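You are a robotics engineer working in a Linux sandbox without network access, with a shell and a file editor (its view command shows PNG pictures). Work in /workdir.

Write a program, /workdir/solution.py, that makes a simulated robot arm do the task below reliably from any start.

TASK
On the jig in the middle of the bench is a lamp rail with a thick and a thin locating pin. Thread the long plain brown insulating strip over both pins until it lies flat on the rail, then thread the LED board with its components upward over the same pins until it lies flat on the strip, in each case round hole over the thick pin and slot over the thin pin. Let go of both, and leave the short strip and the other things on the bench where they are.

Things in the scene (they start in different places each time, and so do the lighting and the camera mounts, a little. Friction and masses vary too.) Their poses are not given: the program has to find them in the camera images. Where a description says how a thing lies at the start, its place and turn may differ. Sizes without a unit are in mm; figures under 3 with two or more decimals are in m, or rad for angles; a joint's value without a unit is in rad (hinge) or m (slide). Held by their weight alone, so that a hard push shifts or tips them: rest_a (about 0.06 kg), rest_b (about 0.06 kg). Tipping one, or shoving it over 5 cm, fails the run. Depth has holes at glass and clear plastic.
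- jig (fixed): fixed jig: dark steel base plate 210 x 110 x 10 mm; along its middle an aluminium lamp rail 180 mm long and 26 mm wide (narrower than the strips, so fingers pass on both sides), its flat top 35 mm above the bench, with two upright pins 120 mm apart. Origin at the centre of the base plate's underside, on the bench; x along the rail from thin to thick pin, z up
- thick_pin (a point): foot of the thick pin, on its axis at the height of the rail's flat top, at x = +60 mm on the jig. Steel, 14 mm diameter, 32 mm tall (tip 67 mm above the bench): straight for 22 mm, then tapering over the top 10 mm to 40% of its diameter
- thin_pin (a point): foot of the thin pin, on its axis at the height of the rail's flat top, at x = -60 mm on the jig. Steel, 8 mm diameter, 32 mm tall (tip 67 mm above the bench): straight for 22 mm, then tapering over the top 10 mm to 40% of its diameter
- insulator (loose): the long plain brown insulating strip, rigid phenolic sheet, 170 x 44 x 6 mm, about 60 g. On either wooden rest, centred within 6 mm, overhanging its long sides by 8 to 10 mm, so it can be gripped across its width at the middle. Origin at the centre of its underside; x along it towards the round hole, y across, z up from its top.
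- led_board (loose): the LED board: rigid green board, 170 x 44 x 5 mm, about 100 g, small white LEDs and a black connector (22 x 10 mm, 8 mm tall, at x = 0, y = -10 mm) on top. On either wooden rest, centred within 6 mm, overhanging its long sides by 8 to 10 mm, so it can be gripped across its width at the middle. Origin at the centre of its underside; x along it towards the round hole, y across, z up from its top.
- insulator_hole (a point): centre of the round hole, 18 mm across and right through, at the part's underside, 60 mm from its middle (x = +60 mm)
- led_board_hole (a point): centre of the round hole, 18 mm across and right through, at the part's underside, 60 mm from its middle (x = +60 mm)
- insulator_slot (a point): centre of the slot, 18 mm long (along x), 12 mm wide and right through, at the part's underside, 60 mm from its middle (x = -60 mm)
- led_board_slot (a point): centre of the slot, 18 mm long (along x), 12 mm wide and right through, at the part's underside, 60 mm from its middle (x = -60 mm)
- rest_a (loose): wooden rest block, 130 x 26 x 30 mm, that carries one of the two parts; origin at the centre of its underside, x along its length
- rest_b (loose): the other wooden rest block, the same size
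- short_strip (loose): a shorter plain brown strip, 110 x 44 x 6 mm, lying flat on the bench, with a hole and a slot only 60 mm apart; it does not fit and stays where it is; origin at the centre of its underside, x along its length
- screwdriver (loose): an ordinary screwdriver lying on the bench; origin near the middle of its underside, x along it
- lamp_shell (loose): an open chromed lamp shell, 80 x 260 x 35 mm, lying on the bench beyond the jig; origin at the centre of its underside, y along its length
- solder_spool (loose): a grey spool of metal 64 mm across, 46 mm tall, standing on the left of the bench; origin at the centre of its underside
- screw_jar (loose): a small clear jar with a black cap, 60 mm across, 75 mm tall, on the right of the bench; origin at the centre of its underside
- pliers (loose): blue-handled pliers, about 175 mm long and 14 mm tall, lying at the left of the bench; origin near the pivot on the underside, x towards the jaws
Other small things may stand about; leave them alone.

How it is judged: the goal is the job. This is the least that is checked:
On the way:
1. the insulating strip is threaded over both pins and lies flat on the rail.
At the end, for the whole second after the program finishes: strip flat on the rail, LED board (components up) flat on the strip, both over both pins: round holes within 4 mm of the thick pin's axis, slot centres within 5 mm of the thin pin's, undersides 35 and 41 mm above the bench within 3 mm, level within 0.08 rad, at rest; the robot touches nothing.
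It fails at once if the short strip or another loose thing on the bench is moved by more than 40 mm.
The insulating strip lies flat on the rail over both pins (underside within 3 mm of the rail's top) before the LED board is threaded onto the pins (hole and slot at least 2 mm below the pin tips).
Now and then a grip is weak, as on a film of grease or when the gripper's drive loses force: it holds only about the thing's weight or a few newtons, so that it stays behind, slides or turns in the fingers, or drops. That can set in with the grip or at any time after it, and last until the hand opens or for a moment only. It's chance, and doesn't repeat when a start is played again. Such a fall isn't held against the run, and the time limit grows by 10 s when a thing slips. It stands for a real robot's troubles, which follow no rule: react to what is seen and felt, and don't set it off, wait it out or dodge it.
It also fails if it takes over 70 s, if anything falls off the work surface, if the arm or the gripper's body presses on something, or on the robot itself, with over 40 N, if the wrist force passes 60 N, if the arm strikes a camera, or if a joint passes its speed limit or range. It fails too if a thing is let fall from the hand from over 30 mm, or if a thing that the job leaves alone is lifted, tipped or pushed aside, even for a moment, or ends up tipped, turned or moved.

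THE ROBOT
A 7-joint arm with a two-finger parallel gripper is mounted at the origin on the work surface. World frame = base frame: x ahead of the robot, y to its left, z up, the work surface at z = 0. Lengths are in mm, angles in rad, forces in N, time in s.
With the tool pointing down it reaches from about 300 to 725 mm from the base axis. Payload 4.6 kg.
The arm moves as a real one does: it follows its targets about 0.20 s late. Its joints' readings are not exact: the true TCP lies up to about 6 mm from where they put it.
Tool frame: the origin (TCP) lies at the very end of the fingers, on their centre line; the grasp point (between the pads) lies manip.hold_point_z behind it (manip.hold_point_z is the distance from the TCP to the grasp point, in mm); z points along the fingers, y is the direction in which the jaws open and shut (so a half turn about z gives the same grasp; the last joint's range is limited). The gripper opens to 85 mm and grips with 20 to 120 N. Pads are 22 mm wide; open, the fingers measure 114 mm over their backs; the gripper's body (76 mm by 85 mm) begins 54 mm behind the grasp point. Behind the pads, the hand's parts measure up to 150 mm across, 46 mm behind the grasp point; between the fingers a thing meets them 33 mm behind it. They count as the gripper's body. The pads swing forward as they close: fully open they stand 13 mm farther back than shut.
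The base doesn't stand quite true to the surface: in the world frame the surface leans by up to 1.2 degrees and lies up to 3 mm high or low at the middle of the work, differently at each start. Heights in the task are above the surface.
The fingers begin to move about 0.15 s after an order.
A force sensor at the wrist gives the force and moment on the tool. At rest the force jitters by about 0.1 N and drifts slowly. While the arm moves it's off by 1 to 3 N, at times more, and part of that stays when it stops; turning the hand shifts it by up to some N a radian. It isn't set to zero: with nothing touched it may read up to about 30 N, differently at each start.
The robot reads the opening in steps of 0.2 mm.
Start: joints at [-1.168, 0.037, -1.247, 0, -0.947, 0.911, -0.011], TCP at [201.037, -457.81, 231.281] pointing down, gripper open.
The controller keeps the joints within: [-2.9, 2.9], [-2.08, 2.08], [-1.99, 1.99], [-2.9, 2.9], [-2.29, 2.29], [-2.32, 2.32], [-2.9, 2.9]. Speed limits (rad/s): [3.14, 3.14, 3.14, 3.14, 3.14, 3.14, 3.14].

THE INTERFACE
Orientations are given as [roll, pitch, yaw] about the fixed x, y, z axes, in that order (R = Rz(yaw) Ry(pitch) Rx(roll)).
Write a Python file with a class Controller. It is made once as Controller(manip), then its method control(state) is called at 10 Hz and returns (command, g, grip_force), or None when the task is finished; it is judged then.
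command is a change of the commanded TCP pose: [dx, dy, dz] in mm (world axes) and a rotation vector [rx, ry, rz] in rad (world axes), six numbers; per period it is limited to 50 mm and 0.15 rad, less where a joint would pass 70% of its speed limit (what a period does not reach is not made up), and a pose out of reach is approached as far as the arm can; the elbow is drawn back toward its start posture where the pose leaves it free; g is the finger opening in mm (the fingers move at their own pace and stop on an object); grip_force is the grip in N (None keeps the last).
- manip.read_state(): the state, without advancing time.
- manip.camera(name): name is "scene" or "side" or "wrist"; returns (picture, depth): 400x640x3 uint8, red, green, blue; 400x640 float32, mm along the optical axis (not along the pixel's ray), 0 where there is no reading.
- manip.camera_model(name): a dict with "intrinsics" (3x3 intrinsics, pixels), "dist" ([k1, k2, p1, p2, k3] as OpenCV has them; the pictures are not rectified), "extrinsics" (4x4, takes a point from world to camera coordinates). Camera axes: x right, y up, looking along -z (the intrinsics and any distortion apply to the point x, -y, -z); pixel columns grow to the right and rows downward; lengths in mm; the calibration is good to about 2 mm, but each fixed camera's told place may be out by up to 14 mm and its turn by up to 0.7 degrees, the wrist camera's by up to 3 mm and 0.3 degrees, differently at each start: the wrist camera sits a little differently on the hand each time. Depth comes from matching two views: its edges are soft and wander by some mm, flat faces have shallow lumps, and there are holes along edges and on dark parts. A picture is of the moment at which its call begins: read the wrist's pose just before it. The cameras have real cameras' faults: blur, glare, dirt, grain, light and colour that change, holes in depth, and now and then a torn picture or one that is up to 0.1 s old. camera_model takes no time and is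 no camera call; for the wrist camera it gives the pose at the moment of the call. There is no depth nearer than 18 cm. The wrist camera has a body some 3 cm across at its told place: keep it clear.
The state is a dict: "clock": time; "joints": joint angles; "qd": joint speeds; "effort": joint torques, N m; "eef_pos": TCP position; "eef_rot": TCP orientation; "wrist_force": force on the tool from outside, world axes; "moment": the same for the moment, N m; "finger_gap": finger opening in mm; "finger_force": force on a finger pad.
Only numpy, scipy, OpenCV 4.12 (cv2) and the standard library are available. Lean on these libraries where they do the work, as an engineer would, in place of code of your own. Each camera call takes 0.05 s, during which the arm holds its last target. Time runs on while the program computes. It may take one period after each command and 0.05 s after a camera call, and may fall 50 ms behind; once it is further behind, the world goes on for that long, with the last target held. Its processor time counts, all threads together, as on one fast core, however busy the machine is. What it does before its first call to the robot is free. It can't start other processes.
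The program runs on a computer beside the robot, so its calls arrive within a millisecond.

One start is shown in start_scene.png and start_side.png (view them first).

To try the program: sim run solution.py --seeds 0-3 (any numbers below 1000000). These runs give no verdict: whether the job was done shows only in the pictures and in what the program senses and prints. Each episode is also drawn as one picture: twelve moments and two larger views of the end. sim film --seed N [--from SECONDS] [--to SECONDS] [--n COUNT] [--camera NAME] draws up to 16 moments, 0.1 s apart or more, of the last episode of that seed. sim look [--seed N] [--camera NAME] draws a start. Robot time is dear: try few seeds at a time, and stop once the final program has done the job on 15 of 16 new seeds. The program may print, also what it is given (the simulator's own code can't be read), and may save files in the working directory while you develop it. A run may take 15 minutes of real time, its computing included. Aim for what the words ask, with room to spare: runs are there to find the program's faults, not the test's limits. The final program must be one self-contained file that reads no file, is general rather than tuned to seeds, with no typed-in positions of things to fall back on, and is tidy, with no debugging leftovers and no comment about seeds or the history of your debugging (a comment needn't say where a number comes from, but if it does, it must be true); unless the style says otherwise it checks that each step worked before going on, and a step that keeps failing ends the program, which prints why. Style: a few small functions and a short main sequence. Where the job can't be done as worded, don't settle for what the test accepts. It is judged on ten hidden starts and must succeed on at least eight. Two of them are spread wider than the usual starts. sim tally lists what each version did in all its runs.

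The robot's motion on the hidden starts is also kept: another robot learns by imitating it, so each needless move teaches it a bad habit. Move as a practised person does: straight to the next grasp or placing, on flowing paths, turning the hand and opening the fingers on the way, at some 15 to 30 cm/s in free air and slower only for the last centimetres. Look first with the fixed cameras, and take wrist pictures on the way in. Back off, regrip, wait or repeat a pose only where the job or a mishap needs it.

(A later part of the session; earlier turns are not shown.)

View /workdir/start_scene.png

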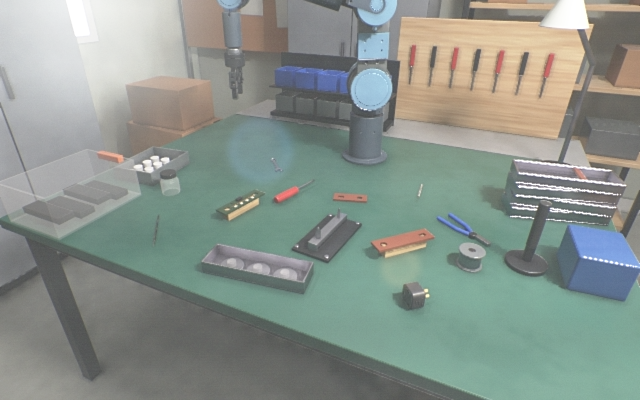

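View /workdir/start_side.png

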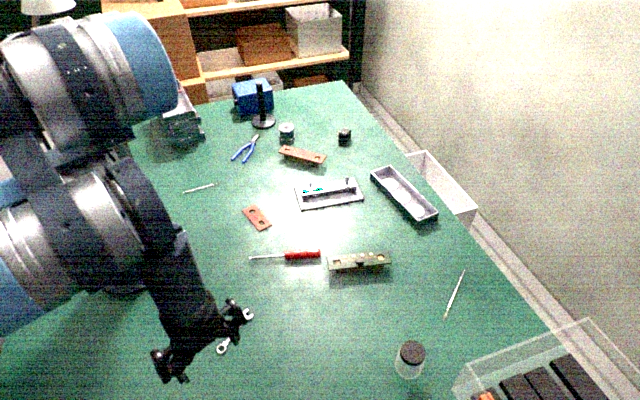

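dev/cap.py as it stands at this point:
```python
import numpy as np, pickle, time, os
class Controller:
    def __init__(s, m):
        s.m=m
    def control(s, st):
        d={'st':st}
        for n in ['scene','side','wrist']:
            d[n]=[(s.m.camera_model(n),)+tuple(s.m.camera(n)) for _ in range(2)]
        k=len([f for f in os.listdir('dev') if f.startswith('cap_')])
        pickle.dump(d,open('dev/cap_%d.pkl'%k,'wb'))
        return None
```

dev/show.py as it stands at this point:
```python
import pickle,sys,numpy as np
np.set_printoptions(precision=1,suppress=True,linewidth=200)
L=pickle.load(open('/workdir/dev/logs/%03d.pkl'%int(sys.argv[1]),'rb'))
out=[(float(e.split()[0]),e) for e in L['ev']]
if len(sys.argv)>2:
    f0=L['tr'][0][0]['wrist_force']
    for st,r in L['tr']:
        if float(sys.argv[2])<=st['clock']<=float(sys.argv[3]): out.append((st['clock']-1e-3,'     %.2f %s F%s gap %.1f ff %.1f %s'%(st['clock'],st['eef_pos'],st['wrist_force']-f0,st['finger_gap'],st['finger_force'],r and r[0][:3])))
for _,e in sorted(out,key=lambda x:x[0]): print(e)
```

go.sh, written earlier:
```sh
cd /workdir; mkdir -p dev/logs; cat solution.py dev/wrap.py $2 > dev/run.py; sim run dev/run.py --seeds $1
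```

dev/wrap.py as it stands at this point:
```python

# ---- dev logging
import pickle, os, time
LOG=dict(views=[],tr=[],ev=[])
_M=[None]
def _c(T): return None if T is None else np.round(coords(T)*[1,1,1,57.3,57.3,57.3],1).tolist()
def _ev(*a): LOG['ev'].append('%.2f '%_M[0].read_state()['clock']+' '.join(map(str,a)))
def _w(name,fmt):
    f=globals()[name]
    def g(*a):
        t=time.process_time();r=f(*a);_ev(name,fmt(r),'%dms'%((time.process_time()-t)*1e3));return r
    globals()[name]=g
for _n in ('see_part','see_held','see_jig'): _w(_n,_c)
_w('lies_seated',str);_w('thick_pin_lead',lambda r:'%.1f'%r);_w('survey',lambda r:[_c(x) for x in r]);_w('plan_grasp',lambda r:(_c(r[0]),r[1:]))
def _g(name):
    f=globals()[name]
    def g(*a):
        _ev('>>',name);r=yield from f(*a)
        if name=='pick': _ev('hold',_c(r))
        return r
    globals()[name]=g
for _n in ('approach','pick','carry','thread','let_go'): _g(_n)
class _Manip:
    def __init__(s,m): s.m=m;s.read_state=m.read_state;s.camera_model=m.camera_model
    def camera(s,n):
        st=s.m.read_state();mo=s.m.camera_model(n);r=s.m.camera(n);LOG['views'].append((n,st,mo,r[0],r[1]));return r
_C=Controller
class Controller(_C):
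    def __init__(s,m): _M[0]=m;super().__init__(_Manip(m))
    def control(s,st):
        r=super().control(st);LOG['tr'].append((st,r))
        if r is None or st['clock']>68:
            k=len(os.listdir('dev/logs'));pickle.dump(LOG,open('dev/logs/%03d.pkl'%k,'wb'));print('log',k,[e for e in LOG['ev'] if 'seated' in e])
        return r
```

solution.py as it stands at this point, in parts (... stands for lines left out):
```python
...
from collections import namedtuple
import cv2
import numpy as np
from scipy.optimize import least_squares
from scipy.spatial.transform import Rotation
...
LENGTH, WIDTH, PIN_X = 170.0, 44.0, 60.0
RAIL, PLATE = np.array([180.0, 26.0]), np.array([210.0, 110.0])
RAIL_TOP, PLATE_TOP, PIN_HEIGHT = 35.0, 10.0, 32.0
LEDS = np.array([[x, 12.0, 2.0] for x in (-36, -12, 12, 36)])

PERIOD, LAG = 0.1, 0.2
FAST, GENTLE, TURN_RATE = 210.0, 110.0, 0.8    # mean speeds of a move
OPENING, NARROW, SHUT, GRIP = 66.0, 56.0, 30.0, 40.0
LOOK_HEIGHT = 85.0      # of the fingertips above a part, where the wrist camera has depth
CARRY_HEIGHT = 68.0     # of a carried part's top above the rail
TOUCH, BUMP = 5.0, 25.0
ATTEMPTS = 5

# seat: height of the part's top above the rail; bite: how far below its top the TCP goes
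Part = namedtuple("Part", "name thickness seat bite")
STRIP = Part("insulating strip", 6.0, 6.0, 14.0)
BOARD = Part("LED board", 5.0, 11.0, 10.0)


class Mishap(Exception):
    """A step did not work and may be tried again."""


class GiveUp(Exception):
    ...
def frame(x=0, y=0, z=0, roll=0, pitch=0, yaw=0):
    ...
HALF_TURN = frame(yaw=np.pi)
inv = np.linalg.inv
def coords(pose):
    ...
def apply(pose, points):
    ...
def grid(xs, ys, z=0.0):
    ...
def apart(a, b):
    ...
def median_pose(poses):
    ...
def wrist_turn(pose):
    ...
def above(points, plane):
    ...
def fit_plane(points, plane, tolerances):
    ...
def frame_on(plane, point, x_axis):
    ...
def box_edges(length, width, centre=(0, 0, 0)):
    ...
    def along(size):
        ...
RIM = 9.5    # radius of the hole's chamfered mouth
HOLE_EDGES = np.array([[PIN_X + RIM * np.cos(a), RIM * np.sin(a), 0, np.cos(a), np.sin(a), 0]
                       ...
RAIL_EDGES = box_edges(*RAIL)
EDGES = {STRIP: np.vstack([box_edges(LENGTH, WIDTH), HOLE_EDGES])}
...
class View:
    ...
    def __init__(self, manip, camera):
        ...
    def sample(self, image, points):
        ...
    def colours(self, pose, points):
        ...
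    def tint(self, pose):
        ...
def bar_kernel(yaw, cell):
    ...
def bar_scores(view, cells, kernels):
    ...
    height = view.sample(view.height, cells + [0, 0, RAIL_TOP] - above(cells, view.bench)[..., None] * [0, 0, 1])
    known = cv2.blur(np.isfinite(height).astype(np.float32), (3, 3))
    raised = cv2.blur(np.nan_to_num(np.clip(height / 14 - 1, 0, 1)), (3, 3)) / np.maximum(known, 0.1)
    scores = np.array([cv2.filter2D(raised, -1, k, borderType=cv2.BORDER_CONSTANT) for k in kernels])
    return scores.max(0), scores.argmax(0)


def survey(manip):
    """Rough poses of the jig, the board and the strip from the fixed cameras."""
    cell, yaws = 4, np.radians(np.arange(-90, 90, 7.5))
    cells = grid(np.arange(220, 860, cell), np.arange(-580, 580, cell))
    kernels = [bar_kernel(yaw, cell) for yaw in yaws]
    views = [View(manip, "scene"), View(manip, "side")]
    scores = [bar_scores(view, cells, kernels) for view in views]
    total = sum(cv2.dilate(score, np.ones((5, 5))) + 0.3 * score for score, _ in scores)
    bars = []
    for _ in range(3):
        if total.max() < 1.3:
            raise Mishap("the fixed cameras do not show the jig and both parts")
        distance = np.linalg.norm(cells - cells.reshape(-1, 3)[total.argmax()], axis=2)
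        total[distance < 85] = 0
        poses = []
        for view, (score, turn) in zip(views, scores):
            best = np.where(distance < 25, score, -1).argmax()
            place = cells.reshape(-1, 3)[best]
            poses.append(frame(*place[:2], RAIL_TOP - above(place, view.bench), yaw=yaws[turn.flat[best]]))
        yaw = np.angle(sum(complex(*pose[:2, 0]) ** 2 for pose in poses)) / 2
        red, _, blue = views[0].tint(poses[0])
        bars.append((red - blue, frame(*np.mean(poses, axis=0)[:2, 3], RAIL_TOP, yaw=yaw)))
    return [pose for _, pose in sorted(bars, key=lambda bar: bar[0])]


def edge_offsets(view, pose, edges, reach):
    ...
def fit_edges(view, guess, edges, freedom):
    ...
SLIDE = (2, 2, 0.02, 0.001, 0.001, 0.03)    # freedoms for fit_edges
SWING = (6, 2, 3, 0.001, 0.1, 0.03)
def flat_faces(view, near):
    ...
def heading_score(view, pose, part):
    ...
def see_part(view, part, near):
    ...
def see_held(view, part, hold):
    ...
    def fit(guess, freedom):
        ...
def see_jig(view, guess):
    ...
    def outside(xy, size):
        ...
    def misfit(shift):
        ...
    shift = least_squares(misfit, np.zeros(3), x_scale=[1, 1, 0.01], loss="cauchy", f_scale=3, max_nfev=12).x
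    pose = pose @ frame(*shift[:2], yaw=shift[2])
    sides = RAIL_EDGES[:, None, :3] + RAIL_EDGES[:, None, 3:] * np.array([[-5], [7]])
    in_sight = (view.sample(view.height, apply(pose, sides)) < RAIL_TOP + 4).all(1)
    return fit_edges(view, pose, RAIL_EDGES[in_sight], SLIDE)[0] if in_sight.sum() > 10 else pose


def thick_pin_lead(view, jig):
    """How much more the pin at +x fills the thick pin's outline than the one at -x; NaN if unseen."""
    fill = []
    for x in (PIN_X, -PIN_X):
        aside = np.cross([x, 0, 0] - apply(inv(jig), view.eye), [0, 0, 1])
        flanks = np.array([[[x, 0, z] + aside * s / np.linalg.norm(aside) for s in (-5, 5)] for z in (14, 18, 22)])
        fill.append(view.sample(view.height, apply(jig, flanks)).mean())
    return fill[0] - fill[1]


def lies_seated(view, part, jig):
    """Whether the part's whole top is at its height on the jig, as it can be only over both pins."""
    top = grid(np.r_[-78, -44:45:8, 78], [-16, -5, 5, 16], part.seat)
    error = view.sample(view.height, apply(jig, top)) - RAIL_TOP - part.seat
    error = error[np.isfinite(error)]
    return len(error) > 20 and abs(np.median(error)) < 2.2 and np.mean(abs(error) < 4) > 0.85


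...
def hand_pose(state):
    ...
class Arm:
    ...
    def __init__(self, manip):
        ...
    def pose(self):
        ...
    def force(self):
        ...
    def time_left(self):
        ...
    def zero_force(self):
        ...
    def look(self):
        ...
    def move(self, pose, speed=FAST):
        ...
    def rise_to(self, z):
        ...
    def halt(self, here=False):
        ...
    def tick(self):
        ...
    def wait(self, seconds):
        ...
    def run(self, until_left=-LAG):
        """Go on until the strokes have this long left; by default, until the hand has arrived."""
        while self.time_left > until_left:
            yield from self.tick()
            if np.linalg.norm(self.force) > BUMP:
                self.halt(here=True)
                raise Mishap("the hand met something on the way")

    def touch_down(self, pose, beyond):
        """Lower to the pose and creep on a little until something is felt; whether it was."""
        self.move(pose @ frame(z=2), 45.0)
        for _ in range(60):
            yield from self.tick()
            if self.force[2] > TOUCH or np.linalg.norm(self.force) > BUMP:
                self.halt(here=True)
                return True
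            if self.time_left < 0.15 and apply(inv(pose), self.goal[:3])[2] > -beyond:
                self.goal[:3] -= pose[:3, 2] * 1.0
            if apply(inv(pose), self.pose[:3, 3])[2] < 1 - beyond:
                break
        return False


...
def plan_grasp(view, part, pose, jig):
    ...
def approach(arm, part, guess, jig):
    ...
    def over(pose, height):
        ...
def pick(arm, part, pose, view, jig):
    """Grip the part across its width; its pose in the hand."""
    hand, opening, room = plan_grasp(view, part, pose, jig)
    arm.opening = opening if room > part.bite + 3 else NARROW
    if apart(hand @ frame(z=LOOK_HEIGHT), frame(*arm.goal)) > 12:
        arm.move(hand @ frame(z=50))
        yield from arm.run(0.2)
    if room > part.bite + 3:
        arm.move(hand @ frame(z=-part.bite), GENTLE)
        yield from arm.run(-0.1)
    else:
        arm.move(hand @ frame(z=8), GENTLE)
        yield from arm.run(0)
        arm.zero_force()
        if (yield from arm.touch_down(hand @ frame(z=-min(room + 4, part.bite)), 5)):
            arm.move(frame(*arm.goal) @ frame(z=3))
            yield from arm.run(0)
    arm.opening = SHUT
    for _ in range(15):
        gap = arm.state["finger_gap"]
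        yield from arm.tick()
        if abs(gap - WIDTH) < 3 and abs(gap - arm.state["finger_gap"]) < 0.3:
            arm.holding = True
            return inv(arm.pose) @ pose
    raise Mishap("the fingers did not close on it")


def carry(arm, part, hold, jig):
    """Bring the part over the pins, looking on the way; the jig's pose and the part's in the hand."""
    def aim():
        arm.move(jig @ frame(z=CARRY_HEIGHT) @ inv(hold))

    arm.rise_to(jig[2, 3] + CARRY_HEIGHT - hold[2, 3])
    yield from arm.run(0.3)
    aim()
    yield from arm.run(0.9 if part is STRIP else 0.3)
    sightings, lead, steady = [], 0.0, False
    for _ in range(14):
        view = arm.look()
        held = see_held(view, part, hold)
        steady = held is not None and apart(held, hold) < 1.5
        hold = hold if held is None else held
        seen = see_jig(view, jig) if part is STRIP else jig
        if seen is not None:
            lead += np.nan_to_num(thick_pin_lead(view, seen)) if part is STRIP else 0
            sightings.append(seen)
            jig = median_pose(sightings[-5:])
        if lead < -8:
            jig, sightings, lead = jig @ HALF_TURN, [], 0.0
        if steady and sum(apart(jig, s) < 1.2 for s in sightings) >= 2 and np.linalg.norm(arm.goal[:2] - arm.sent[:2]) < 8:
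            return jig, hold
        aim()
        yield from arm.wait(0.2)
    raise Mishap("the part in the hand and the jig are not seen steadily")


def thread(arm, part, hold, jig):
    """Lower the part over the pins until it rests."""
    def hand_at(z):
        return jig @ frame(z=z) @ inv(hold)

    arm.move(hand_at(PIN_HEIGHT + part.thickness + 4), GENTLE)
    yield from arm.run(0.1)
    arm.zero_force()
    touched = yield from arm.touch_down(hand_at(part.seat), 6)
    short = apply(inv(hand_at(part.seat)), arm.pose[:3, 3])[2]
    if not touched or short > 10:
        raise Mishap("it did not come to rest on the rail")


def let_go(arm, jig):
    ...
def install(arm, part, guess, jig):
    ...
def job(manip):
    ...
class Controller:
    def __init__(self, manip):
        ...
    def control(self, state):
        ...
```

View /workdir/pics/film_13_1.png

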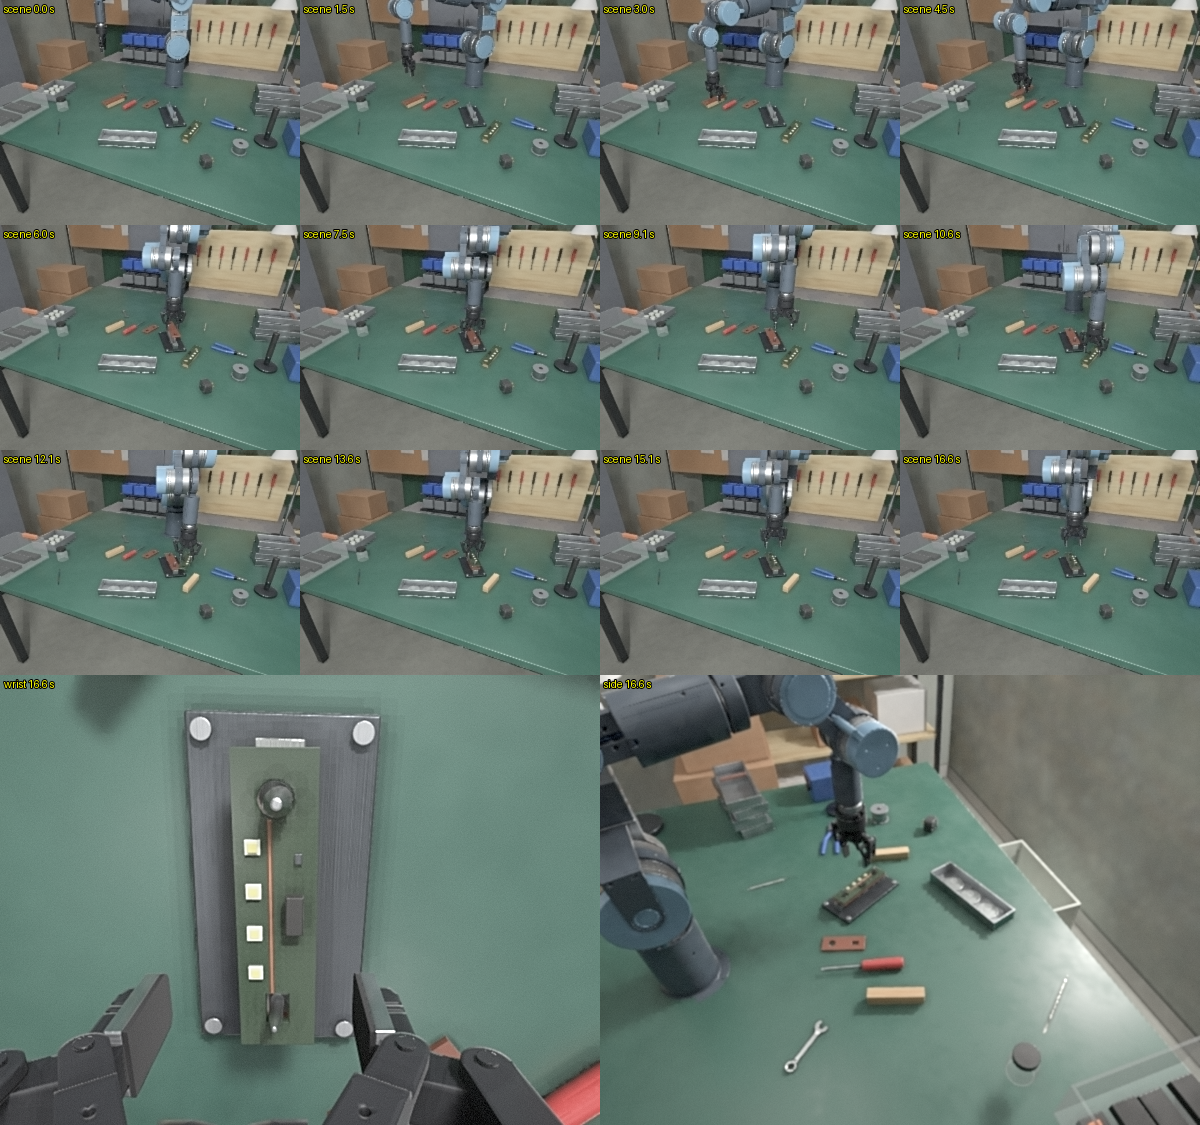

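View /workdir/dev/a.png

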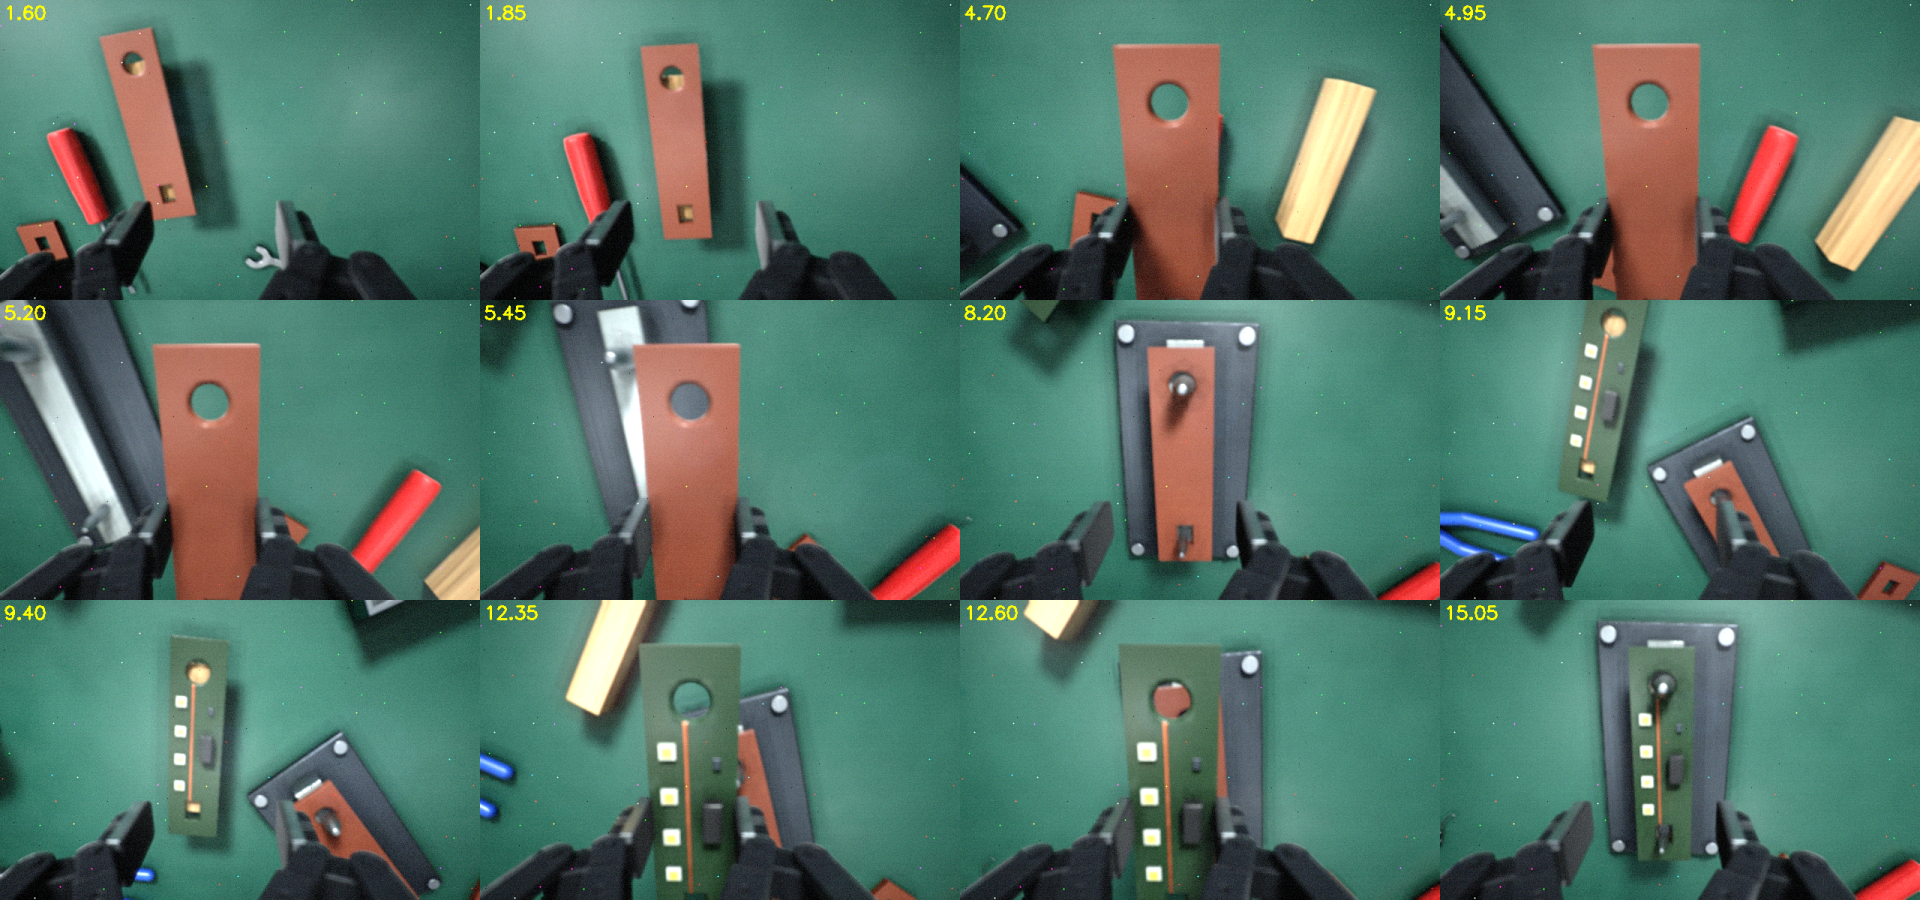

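```bash
cd /workdir; sim run dev/cap.py --seeds 8-23 | tail -1; cat > dev/off.py <<'E'
import sys,pickle,numpy as np,cv2
sys.path.insert(0,'/workdir')
from solution import *
np.set_printoptions(precision=1,suppress=True,linewidth=200)
def c(T): return None if T is None else coords(T)*[1,1,1,57.3,57.3,57.3]
class M:
    def __init__(s,st,d): s.st=st;s.d=d
    def read_state(s): return s.st
    def camera_model(s,n): return s.d[n][0]
    def camera(s,n): return s.d[n][1:]
def view(n,st,m,im,d):
    View.rays.clear();return View(M(st,{n:(m,im,d)}),n)
def log(k): return pickle.load(open('/workdir/dev/logs/%03d.pkl'%k,'rb'))
E
cat > dev/t3.py <<'E'
from off import *
ims=[]
for k in range(24):
    d=pickle.load(open(f'cap_{k}.pkl','rb'));View.rays.clear()
    m=M(d['st'],{n:d[n][0] for n in ['scene','side']});S=survey(m)
    row=[];e=[]
    for n in ['scene','side']:
        v=View(m,n);J=frame_on(v.bench+[0,0,35],S[0][:3,3],S[0][:3,0]);L=apply(inv(J),v.points)
        e.append([np.nansum(np.maximum(v.height[np.hypot(L[...,0]-x,L[...,1])<30]-38,0)) for x in(60,-60)])
    for T in S:
        T=frame_on(v.bench+[0,0,35],T[:3,3],T[:3,0])
        row.append(np.nan_to_num(v.colours(T,grid(np.arange(110,-110,-1.),np.arange(50,-50,-1.)))).clip(0,255).astype(np.uint8)[...,::-1])
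    ims.append(np.hstack(row));print(k,*[c(T)[[0,1,5]] for T in S],np.array(e).ravel())
cv2.imwrite('a.png',np.vstack([np.hstack(ims[i:i+6]) for i in range(0,24,6)]))
for k in range(4):
    d=pickle.load(open(f'pr_{k}.pkl','rb'));g=d['seq']['jig'];o=[]
    for tag,st,m,im,dep in d['log']:
        v=view('wrist',st,m,im,dep);J=see_jig(v,frame(*g[1],35,yaw=g[2]))
        if J is not None:o.append(thick_pin_lead(v,J))
    print(np.array(o))
E
cd dev; python3 t3.py
```

View /workdir/dev/a.png

```text
16 run
0 [556.  -96.  -33.8] [618.  240.  -67.5] [ 480.  -332.    11.3] [44.5  6.  50.3 17.4]
1 [604.   -8.    7.5] [500.  250.    7.5] [ 502. -212.  -30.] [77.8  1.4 66.  21.2]
2 [482. -86. -30.] [562. 362. -30.] [ 588.  -286.    -7.5] [45.   0.  63.9 18.6]
3 [590.   0. -30.] [500.  234.   18.8] [ 568. -200.  -30.] [19.2  1.  63.1  2.8]
4 [470. 124.  30.] [596.  258.   -7.5] [ 460.  -240.   -18.8] [92.3  7.1 44.2 21.5]
5 [654.   64.  -11.3] [ 582.  -242.   -26.3] [446. 370. -30.] [31.5  1.3 52.   8.9]
6 [674.   20.   -7.5] [ 568.  -368.    22.5] [574. 270. -15.] [75.7  0.  77.6  0. ]
7 [646.   20.  -18.8] [516.  336.  -11.3] [ 512.  -314.     7.5] [106.2   0.5  35.2   3.9]
8 [528. -94. -30.] [ 496.  -378.    -7.5] [438.  254.  -48.8] [46.3  0.  37.7  5.8]
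9 [592.   24.  -26.3] [594.  258.   -7.5] [ 628.  -158.    52.5] [ 69.1   6.6 108.2   1.8]
10 [556.  -42.   18.8] [ 518.  -384.   -22.5] [574.  316.  -22.5] [53.7  0.  19.6 13.6]
11 [602.   14.   22.5] [ 356.  -352.   -41.3] [468.  366.   22.5] [73.6  8.2 51.6 14.1]
12 [608.   20.  -18.8] [452. 282.  45.] [ 564.  -210.   -52.5] [61.5 42.1 14.4  0. ]
13 [646.  -52.  -22.5] [498.  334.   26.3] [ 490. -144.    0.] [43.4  6.3 67.6  0. ]
14 [610.  106.   22.5] [ 588.  -202.   -41.3] [426. 222.   0.] [53.4 19.6 16.1 30.6]
15 [636. 110. -30.] [ 498.  -318.     7.5] [492.  344.   -7.5] [62.7  5.  62.7  9.8]
16 [572.  20. -15.] [500.  208.   22.5] [ 548. -184.   45.] [96.3  0.  52.1 19.4]
17 [ 600.  -150.    -7.5] [ 448.  -372.   -22.5] [578.  234.    7.5] [28.9  0.5 80.1  0.4]
18 [612.  64. -30.] [ 500.  -242.    22.5] [536.  252.   -7.5] [35.6  0.  36.1  0. ]
19 [486. -64. -30.] [ 408.  -356.   -37.5] [486.  292.    7.5] [14.4  0.  71.9  2.4]
20 [534.  70. -30.] [ 516. -170.    0.] [580.  208.  -37.5] [77.   9.8 15.8 27.6]
21 [560. -40.   0.] [ 636. -186.    0.] [450.  208.   41.3] [66.6  1.6 41.1  3. ]
22 [650. -38.  30.] [596.  268.  -18.8] [ 444. -268.   30.] [123.2   0.6  52.1  25. ]
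23 [594.   20.  -22.5] [466.  278.    7.5] [ 456.  -256.   -26.3] [28.1  0.1 43.5  0. ]
[ nan  nan 21.6 23.6 21.1 19.6 22.2  nan]
[ nan  nan  nan  nan  nan  nan  nan  nan 15.7 21.3 22.4 21.6 23.2  nan 16.9  nan  nan  nan  nan  nan  nan  nan]
[nan nan nan nan nan nan nan nan]
[ nan 21.1 24.7 22.7 23.1 20.9 18.5  nan  nan  nan  nan  nan]
```

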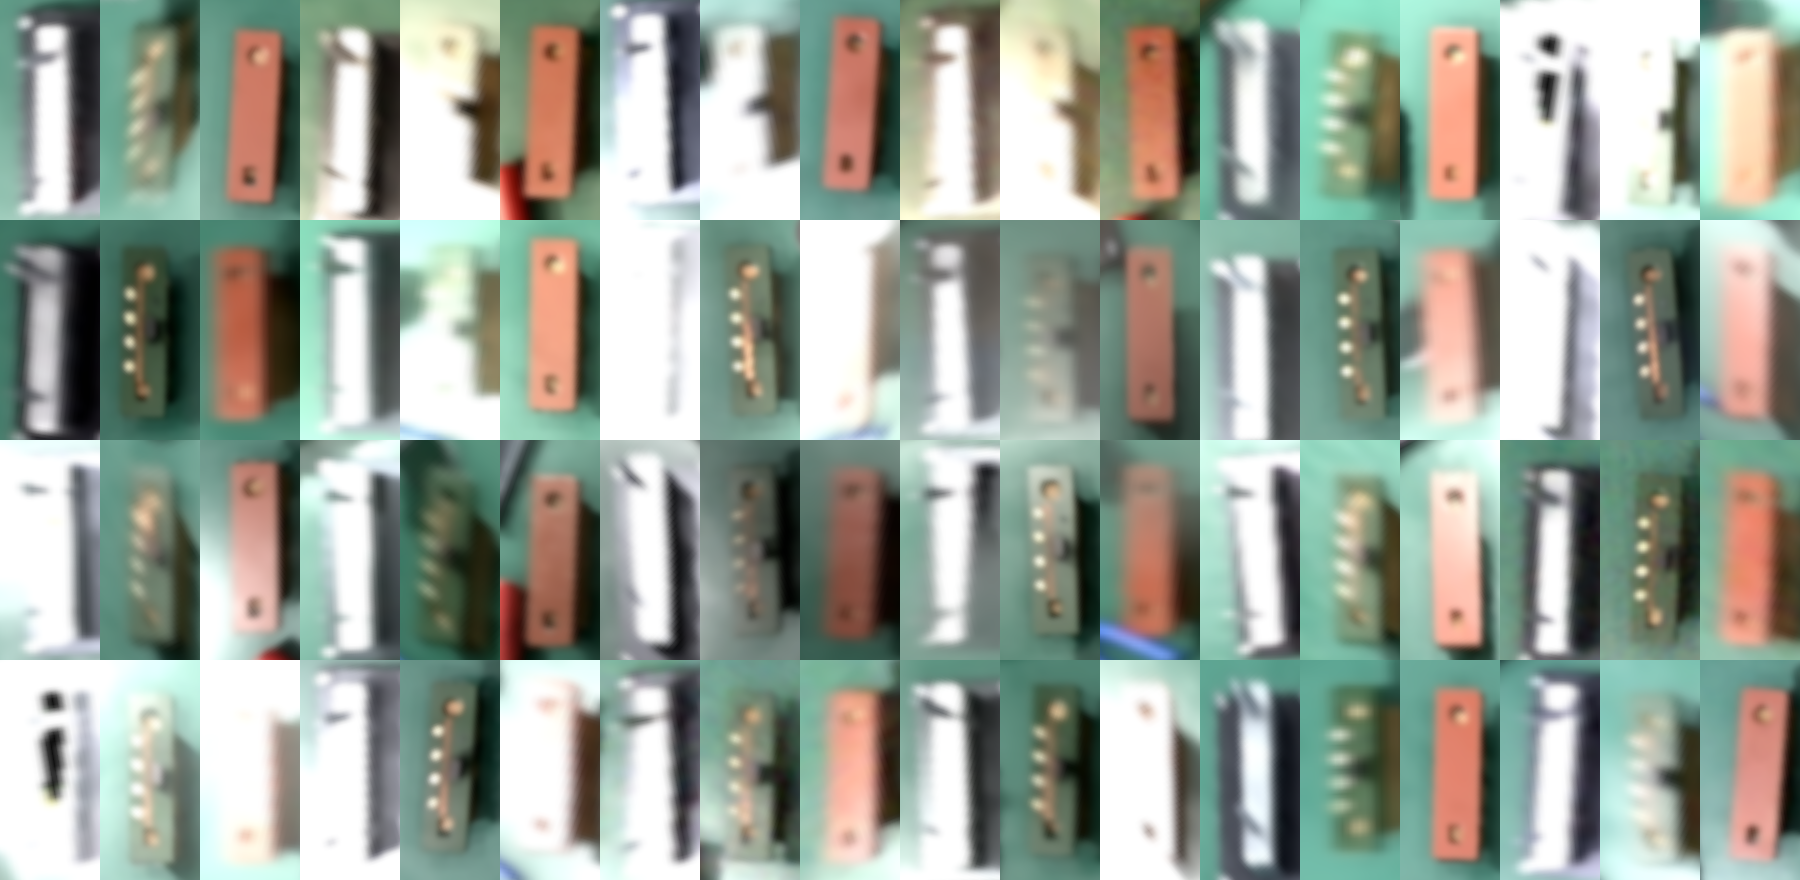

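```bash
cd /workdir; python3 - <<'E'
s=open('solution.py').read()
def rep(a,b):
    global s
    assert s.count(a)==1,a
    s=s.replace(a,b)
a=s.index('def thick_pin_lead');b=s.index('def lies_seated');s=s[:a]+s[b:]
rep('''    return [pose for _, pose in sorted(bars, key=lambda bar: bar[0])]
''','''    jig, board, strip = (pose for _, pose in sorted(bars, key=lambda bar: bar[0]))
    if pin_bulk(views, jig, -PIN_X) > 1.5 * pin_bulk(views, jig, PIN_X):
        jig = jig @ HALF_TURN
    return jig, board, strip
''')
rep('''def survey(manip):''','''def pin_bulk(views, jig, x):
    """How much stands above the rail around this place on it."""
    foot = apply(jig, np.array([x, 0, 0]))
    heights = [view.height[np.linalg.norm(view.points[..., :2] - foot[:2], axis=2) < 30] for view in views]
    return np.nansum(np.maximum(np.concatenate(heights) - RAIL_TOP - 3, 0))


def survey(manip):''')
rep("sightings, lead, steady = [], 0.0, False","sightings = []")
rep("            lead += np.nan_to_num(thick_pin_lead(view, seen)) if part is STRIP else 0\n","")
rep('''        if lead < -8:
            jig, sightings, lead = jig @ HALF_TURN, [], 0.0
''','')
rep("30.0, 40.0","30.0, 30.0")
rep("TOUCH, BUMP = 5.0, 25.0","TOUCH, BUMP = 4.5, 30.0")
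rep('''def touch_down(self, pose, beyond):
        """Lower to the pose and creep on a little until something is felt; whether it was."""
        self.move(pose @ frame(z=2), 45.0)''','''def touch_down(self, pose, before, beyond):
        """Lower to just before the pose, then creep on until something is felt; whether it was."""
        self.move(pose @ frame(z=before), 45.0)''')
rep("pose[:3, 2] * 1.0","pose[:3, 2] * 0.9")
rep("part.bite)), 5))","part.bite)), 7, 5))")
rep("hand_at(part.seat), 6)","hand_at(part.seat), 2.5 if part is STRIP else 4.5, 6)")
rep('11.0, 10.0)','11.0, 9.5)')
open('solution.py','w').write(s)
s=open('dev/wrap.py').read()
rep("_w('thick_pin_lead',lambda r:'%.1f'%r);","")
rep("k=len(os.listdir('dev/logs'));pickle.dump(LOG,open('dev/logs/%03d.pkl'%k,'wb'))","""k=0
            while True:
                try: f=open('dev/logs/%03d.pkl'%k,'xb');break
                except FileExistsError: k+=1
            pickle.dump(LOG,f);f.close()""")
open('dev/wrap.py','w').write(s)
E
bash dev/go.sh 2-9
```

```text
seed 2: ran (20.24 s, 0.09 s of it while the program computed)
  peaks (forces smoothed over 0.04 s; joint_speed as a share of its limit): {'wrist_N': 24.22, 'joint_speed': 0.24}
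  printed:
    log 4 ['9.09 lies_seated True 0ms', '18.74 lies_seated True 0ms']
seed 3: ran (17.7 s, 0.1 s of it while the program computed)
  peaks (forces smoothed over 0.04 s; joint_speed as a share of its limit): {'wrist_N': 22.44, 'joint_speed': 0.19}
  printed:
    log 2 ['8.35 lies_seated True 0ms', '16.20 lies_seated True 3ms']
seed 4: ran (17.35 s, 0.1 s of it while the program computed)
  peaks (forces smoothed over 0.04 s; joint_speed as a share of its limit): {'wrist_N': 21.74, 'joint_speed': 0.19}
  printed:
    log 1 ['8.40 lies_seated True 0ms', '15.85 lies_seated True 0ms']
seed 5: ran (20.44 s, 0.09 s of it while the program computed)
  peaks (forces smoothed over 0.04 s; joint_speed as a share of its limit): {'wrist_N': 18.99, 'joint_speed': 0.3}
  printed:
    log 3 ['10.84 lies_seated True 0ms', '18.94 lies_seated True 0ms']
seed 6: ran (20.48 s, 0.08 s of it while the program computed)
  peaks (forces smoothed over 0.04 s; joint_speed as a share of its limit): {'wrist_N': 21.51, 'joint_speed': 0.29}
  printed:
    log 5 ['10.33 lies_seated True 0ms', '18.98 lies_seated True 0ms']
seed 7: ran (18.84 s, 0.09 s of it while the program computed)
  peaks (forces smoothed over 0.04 s; joint_speed as a share of its limit): {'wrist_N': 20.73, 'joint_speed': 0.31}
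  printed:
    log 6 ['9.19 lies_seated True 4ms', '17.34 lies_seated True 0ms']
seed 8: ran (20.59 s, 0.09 s of it while the program computed)
  peaks (forces smoothed over 0.04 s; joint_speed as a share of its limit): {'wrist_N': 19.08, 'joint_speed': 0.38}
  printed:
    log 7 ['10.84 lies_seated True 0ms', '19.09 lies_seated True 0ms']
seed 9: ran (21.66 s, 0.11 s of it while the program computed)
  peaks (forces smoothed over 0.04 s; joint_speed as a share of its limit): {'wrist_N': 17.98, 'joint_speed': 0.29}
  printed:
    log 8 ['10.86 lies_seated True 0ms', '20.16 lies_seated True 0ms']
seed 2 drawn, picture: /workdir/pics/film_37_2.png
seed 3 drawn, picture: /workdir/pics/film_37_3.png
seed 4 drawn, picture: /workdir/pics/film_37_4.png
seed 5 drawn, picture: /workdir/pics/film_37_5.png
seed 6 drawn, picture: /workdir/pics/film_37_6.png
seed 7 drawn, picture: /workdir/pics/film_37_7.png
seed 8 drawn, picture: /workdir/pics/film_37_8.png
seed 9 drawn, picture: /workdir/pics/film_37_9.png
8 run
```

```bash
cd /workdir/dev; cat > t4.py <<'E'
from off import *
import re
ims=[]
for k in range(int(sys.argv[1]),int(sys.argv[2])+1):
    L=log(k);ev=L['ev'];print('--',k)
    J=[eval(e[e.index('['):e.rindex(']')+1]) for e in ev if 'see_jig [' in e]
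    H=[eval(e[e.index('['):e.rindex(']')+1]) for e in ev if 'see_held [' in e]
    Jm=np.median(J[-5:],0);print(' jig dev',*[(np.array(j)-Jm)[[0,1,5]] for j in J]);print(' held',*[np.array(h)[[0,1,2,4,5]] for h in H], 'None:',sum('None' in e and 'see_jig' not in e for e in ev))
    jig=frame(*(Jm/[1,1,1,57.3,57.3,57.3]))
    T=[float(e.split()[0]) for e in ev if 'seated True' in e];LG=[float(e.split()[0]) for e in ev if 'let_go' in e]
    for t,part in zip(T,(STRIP,BOARD)):
        v=view(*min(L['views'],key=lambda x:abs(x[1]['clock']-t+.05)));P=see_part(v,part,jig);J2=see_jig(v,jig)
        st=min(L['tr'],key=lambda x:abs(x[0]['clock']-max(l for l in LG if l<t)))[0]
        hz=[eval(e[e.index('['):])[2] for e in ev if ' hold ' in e and float(e.split()[0])<t][-1]
        top=grid(np.r_[-78,-44:45:8,78],[-16,-5,5,16],part.seat);er=v.sample(v.height,apply(jig,top))-35-part.seat
        print('  ',part.name[:5],'vs jig',None if P is None else c(inv(jig)@P),'jig now',c(inv(jig)@J2),'early %.1f'%(apply(inv(jig),st['eef_pos'])[2]+hz-part.seat),'seat err %.1f %.2f'%(np.nanmedian(er),np.mean(abs(er[np.isfinite(er)])<4)))
        C=np.nan_to_num(v.colours(jig,grid(np.arange(100,-100,-.4),np.arange(35,-35,-.4),part.seat)));ims.append((C*130/C.mean()).clip(0,255).astype(np.uint8)[...,::-1])
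while len(ims)%8: ims.append(ims[0]*0)
cv2.imwrite('a.png',np.vstack([np.hstack(ims[i:i+8]) for i in range(0,len(ims),8)]))
E
python3 t4.py 1 8
```

View /workdir/dev/a.png

```text
-- 1
 jig dev [-0.5 -0.6  0.1] [0.  0.  0.1] [0.  0.4 0. ] [ 1.4  0.5 -0.7] [ 1.4 -0.4 -0.3]
 held [ 0.   1.6 13.2  0.1  0. ] [ 0.   1.6 13.2  0.1  0. ] [ 0.   1.5 13.2  0.1  0. ] [ 0.   2.  15.2 -2.4 -0.5] [ 0.3  1.3 15.2 -2.4 -0.6] [-0.3  1.5  8.8  0.1 -0.3] [-0.2  1.5  8.8  0.1 -0.1] None: 0
   insul vs jig [ 0.4  0.3  5.9 -0.1 -0.1  0.7] jig now [ 0.9  0.  -0.1 -0.1 -0.1 -0.1] early -0.2 seat err 0.1 1.00
   LED b vs jig [ 0.8  0.1 10.9 -0.1 -0.1 -0.2] jig now [ 1.1  0.  -0.1 -0.1 -0.1 -0.3] early 1.7 seat err 0.1 0.95
-- 2
 jig dev [-3.5 -0.4 -0.5] [-0.6  0.5  0.2] [1.  0.6 0.3] [ 0.5 -0.7 -0.2]
 held [ 0.2  1.6 13.4  0.1 -0. ] [ 0.3  1.6 13.4  0.1  0.1] [ 0.3  1.5 13.4  0.1  0.1] [ 0.5  1.6 13.4  0.1 -0. ] [-0.2  1.5  8.8  0.1 -0.7] [-0.1  1.6  8.8  0.1 -0.3] None: 0
   insul vs jig [ 0.4 -0.4  5.9 -0.1  0.1  0.1] jig now [-0.8 -0.2 -0.1 -0.1  0.1 -0.7] early -0.1 seat err 0.1 0.98
   LED b vs jig [ 0.7 -0.5 10.9 -0.1  0.1  0.1] jig now [-0.8 -0.1 -0.2 -0.1  0.1 -0.7] early -0.0 seat err 0.1 0.95
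-- 3
 jig dev [0.6 0.  0. ] [-0.4  0.8 -0.4] [0.  0.  0.8]
 held [ 0.4  0.9 13.2  0.  -0.4] [ 0.5  0.9 13.2  0.  -0.4] [ 0.4  1.  13.2  0.  -0.5] [ 0.1  0.9 13.2  0.  -0.4] [-0.1  0.7  8.8  0.1  0.2] [ 0.1  0.8  8.8  0.1 -0.1] None: 1
   insul vs jig [ 0.4 -0.4  5.7  0.1 -0.   0.2] jig now [-1.   1.7 -0.1  0.1  0.1 -0.3] early -0.3 seat err -0.1 0.98
   LED b vs jig [ 0.3 -0.2 10.8  0.3  0.   0.1] jig now [-0.9  1.4 -0.1  0.1  0.1 -0.1] early 1.5 seat err -0.0 1.00
-- 4
 jig dev [-0.7  0.4  0.1] [ 0.  -0.3 -0.5] [0.4 0.  0. ]
 held [-0.3  1.1 13.2  0.1 -0.1] [-0.3  1.3 13.2  0.1 -0.2] [-0.3  1.2 13.2  0.1 -0.2] [-0.3  1.4 13.2  0.1 -0.3] [-0.4  1.3 13.2  0.1 -0.3] [-0.4  1.3 13.2  0.1 -0.4] [-0.4  1.3 13.2  0.1 -0.4] [-0.6  1.3  8.8  0.1 -0.3] [-0.5  1.2  8.8  0.1 -0.2] None: 0
   insul vs jig [ 1.1 -0.7  5.9  0.   0.   0.2] jig now [-0.3  0.6 -0.1 -0.   0.  -0.6] early -0.2 seat err 0.1 0.98
   LED b vs jig [ 0.7 -0.8 10.9  0.  -0.   0.1] jig now [-0.4  0.5 -0.1 -0.   0.  -0.3] early 1.3 seat err 0.1 0.98
-- 5
 jig dev [ 0.  -0.2  0.3] [ 0.  -0.4 -0.2] [-0.7  0.2 -0.3] [1.2 0.4 0.2]
 held [ 0.7  0.6 13.2  0.1 -0.4] [ 0.8  0.8 13.2  0.1 -0.6] [ 0.6  0.8 13.2  0.1 -0.6] [ 0.3  0.8 13.2  0.1 -0.3] [0.5 0.6 8.7 0.1 0.3] [0.5 0.5 8.7 0.1 0.2] None: 0
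   insul vs jig [ 0.2 -0.5  6.1  0.1  0.1  0.4] jig now [-0.5  0.1  0.1  0.1  0.1  0.8] early 0.2 seat err 0.0 0.98
   LED b vs jig [ 0.8 -0.2 11.1  0.3  0.   0.1] jig now [-0.5  0.3  0.1  0.1  0.1  0.8] early 0.0 seat err 0.1 0.98
-- 6
 jig dev [-1.9  1.   1. ] [-0.6  0.5  0.3] [ 0.5  0.  -0.9] [ 0.3 -0.9  0. ] [ 0.  -0.6 -0.1]
 held [ 0.5  2.3 13.2  0.1  0.4] [ 0.5  2.3 13.2  0.1  0.5] [ 0.3  2.3 13.2  0.   0.4] [ 0.3  2.2 13.2  0.   0.2] [ 0.4  2.3 13.2  0.   0.2] [ 0.5  2.4 13.2  0.   0.2] [-0.   2.4  8.8  0.1 -0.4] [-0.1  2.4  8.8  0.1 -0.1] None: 1
   insul vs jig [ 0.6 -0.1  6.1 -0.1 -0.1  0.1] jig now [ 0.3 -0.3  0.1  0.  -0.  -0.5] early 0.0 seat err 0.1 0.98
   LED b vs jig [ 0.7 -0.1 11.1  0.  -0.1 -0. ] jig now [ 0.1 -0.3  0.1  0.  -0.  -0.6] early 0.4 seat err 0.0 0.93
-- 7
 jig dev [ 1.2 -1.8  0.8] [ 0.2  0.4 -0.4] [-0.6  0.2 -0.2] [-0.2 -0.2  0.2]
 held [ 0.2  3.  13.1  0.1 -0.5] [ 0.2  3.2 13.1  0.1 -0.7] [ 0.3  3.1 13.1  0.1 -0.6] [ 0.3  3.  13.1  0.1 -0.4] [0.3 2.7 8.7 0.1 0.2] [0.6 2.7 8.7 0.1 0. ] None: 0
   insul vs jig [ 0.4 -1.4  5.4  0.3 -0.1  0.3] jig now [-0.3  0.1 -0.7  0.1 -0.   0.3] early -0.7 seat err 0.1 1.00
   LED b vs jig [ 0.5 -0.7 10.4  0.4 -0.1  0.2] jig now [ 0.3 -0.1 -0.7  0.1 -0.   0.7] early -0.1 seat err 0.1 0.98
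-- 8
 jig dev [ 0.1 -1.5  1. ] [ 0.9  0.7 -0.2] [-0.1 -0.2 -0. ] [-0.1  0.2  0.1]
 held [-0.3  0.6 13.2  0.1 -0.5] [-0.3  0.5 13.2  0.1 -0.4] [-0.3  0.6 13.2  0.1 -0.5] [-0.4  0.5 13.2  0.1 -0.4] [0.1 0.2 8.8 0.1 0. ] [0.  0.2 8.8 0.1 0. ] None: 1
   insul vs jig [ 0.7 -0.9  5.6  0.2 -0.   0.4] jig now [ 0.1 -0.3 -0.3  0.1  0.1  0.9] early -0.3 seat err -0.1 1.00
   LED b vs jig [ 0.6 -0.4 10.6  0.2  0.   0.1] jig now [ 0.1 -0.1 -0.3  0.1  0.1  1.1] early -0.2 seat err 0.1 0.93
```

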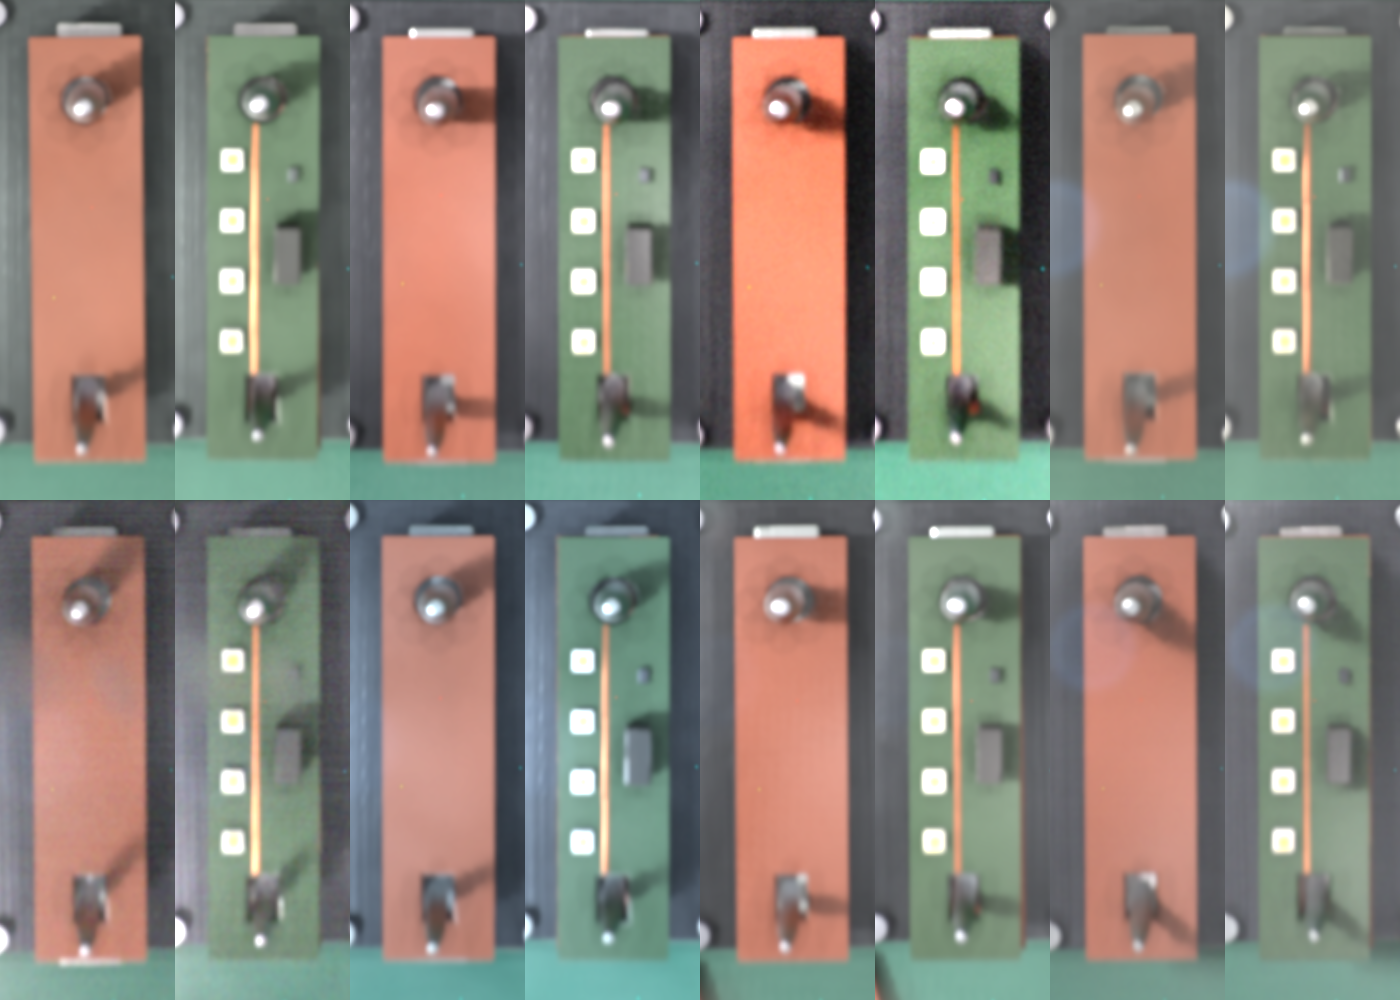

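```bash
cd /workdir/dev; for k in 3 6 8; do python3 show.py $k | grep None; done; cat > t5.py <<'E'
from off import *
ims=[]
for k in range(4):
    d=pickle.load(open(f'pr_{k}.pkl','rb'));g=d['seq']['jig']
    for i in (2,-3,-1):
        tag,st,m,im,dep=[l for l in d['log'] if l[0]=='jig'][i]
        v=view('wrist',st,m,im,dep);J=see_jig(v,frame(*g[1],35,yaw=g[2]));o=[];row=[]
        for sx in(1,-1):
            for sy in (1,-1):
                G=grid(sx*93+np.arange(-11,11,.2),sy*43+np.arange(-11,11,.2),-22.5)
                C=np.nan_to_num(v.colours(J,G));b=C.mean(2);lab=cv2.connectedComponents((b>(b[45:65,45:65].mean()+np.median(b))/2).astype(np.uint8))[1];M_=lab==lab[55,55]
                o.append(np.r_[abs(G[M_].mean(0)[:2]),np.sqrt(M_.sum()*.04/np.pi),np.nanmean(v.sample(v.height,apply(J,G))[48:62,48:62])]);row.append(C*100/C.mean())
        print(k,i,*o);ims.append(np.vstack(row))
cv2.imwrite('a.png',np.hstack(ims).clip(0,255).astype(np.uint8)[...,::-1])
E
python3 t5.py 2>/dev/null
```

View /workdir/dev/a.png

```text
7.34 see_jig None 0ms
12.19 see_part None 11ms
1.74 see_part None 8ms
5.19 see_jig None 0ms
12.71 see_part None 7ms
0 2 [95.4 46.   6.2 13.7] [94.7 45.2  6.2 13.5] [93.3 48.4  8.8  nan] [96.6 44.8  6.5 13.6]
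0 -3 [94.9 45.8  6.2 13.5] [95.3 45.4  6.  13.1] [96.8 45.9  6.6 13.3] [96.3 45.5  6.5 13.6]
0 -1 [94.8 45.8  6.2 14. ] [95.1 45.3  6.  14.1] [97.1 45.8  6.5 13.6] [97.  45.3  6.8 13.4]
1 2 [94.6 46.2  6.1 13.9] [94.5 44.4  6.3 13.7] [95.3 45.8  6.2 13.4] [96.1 44.9  6.3 13.6]
1 -3 [94.8 45.8  6.2 14. ] [95.4 44.8  6.3 14.2] [96.2 45.4  6.2 13.4] [95.9 45.3  6.3 13. ]
1 -1 [94.8 45.7  6.1 14. ] [95.4 44.9  6.3 13.5] [96.4 45.4  6.3 13.6] [96.3 45.4  6.4 13.8]
2 2 [95.4 46.   6.2 13.9] [94.7 44.2  6.3 13.7] [94.8 45.6  6.2 13.5] [95.9 44.7  6.3 13.6]
2 -3 [95.4 45.7  6.3 14.2] [95.2 44.7  6.4 14.3] [95.  45.4  6.2 13.7] [95.5 44.9  6.2 13.1]
2 -1 [95.  45.5  6.2 13.9] [94.7 44.9  6.3 14. ] [95.8 45.6  6.4 13.1] [96.3 44.8  6.2 13.5]
3 2 [94.9 45.6  6.3 13.6] [94.7 44.8  6.2 14.1] [96.  45.6  6.6 13.2] [96.1 45.1  6.4 14. ]
3 -3 [94.4 45.5  6.2 13.6] [94.7 44.9  6.1 14.2] [96.4 45.2  6.4 13.2] [95.9 45.5  6.4 13.4]
3 -1 [94.5 45.6  6.2 13.8] [94.9 44.9  6.2 14.1] [96.4 45.   6.3 13.8] [96.  45.5  6.3 13.7]
```

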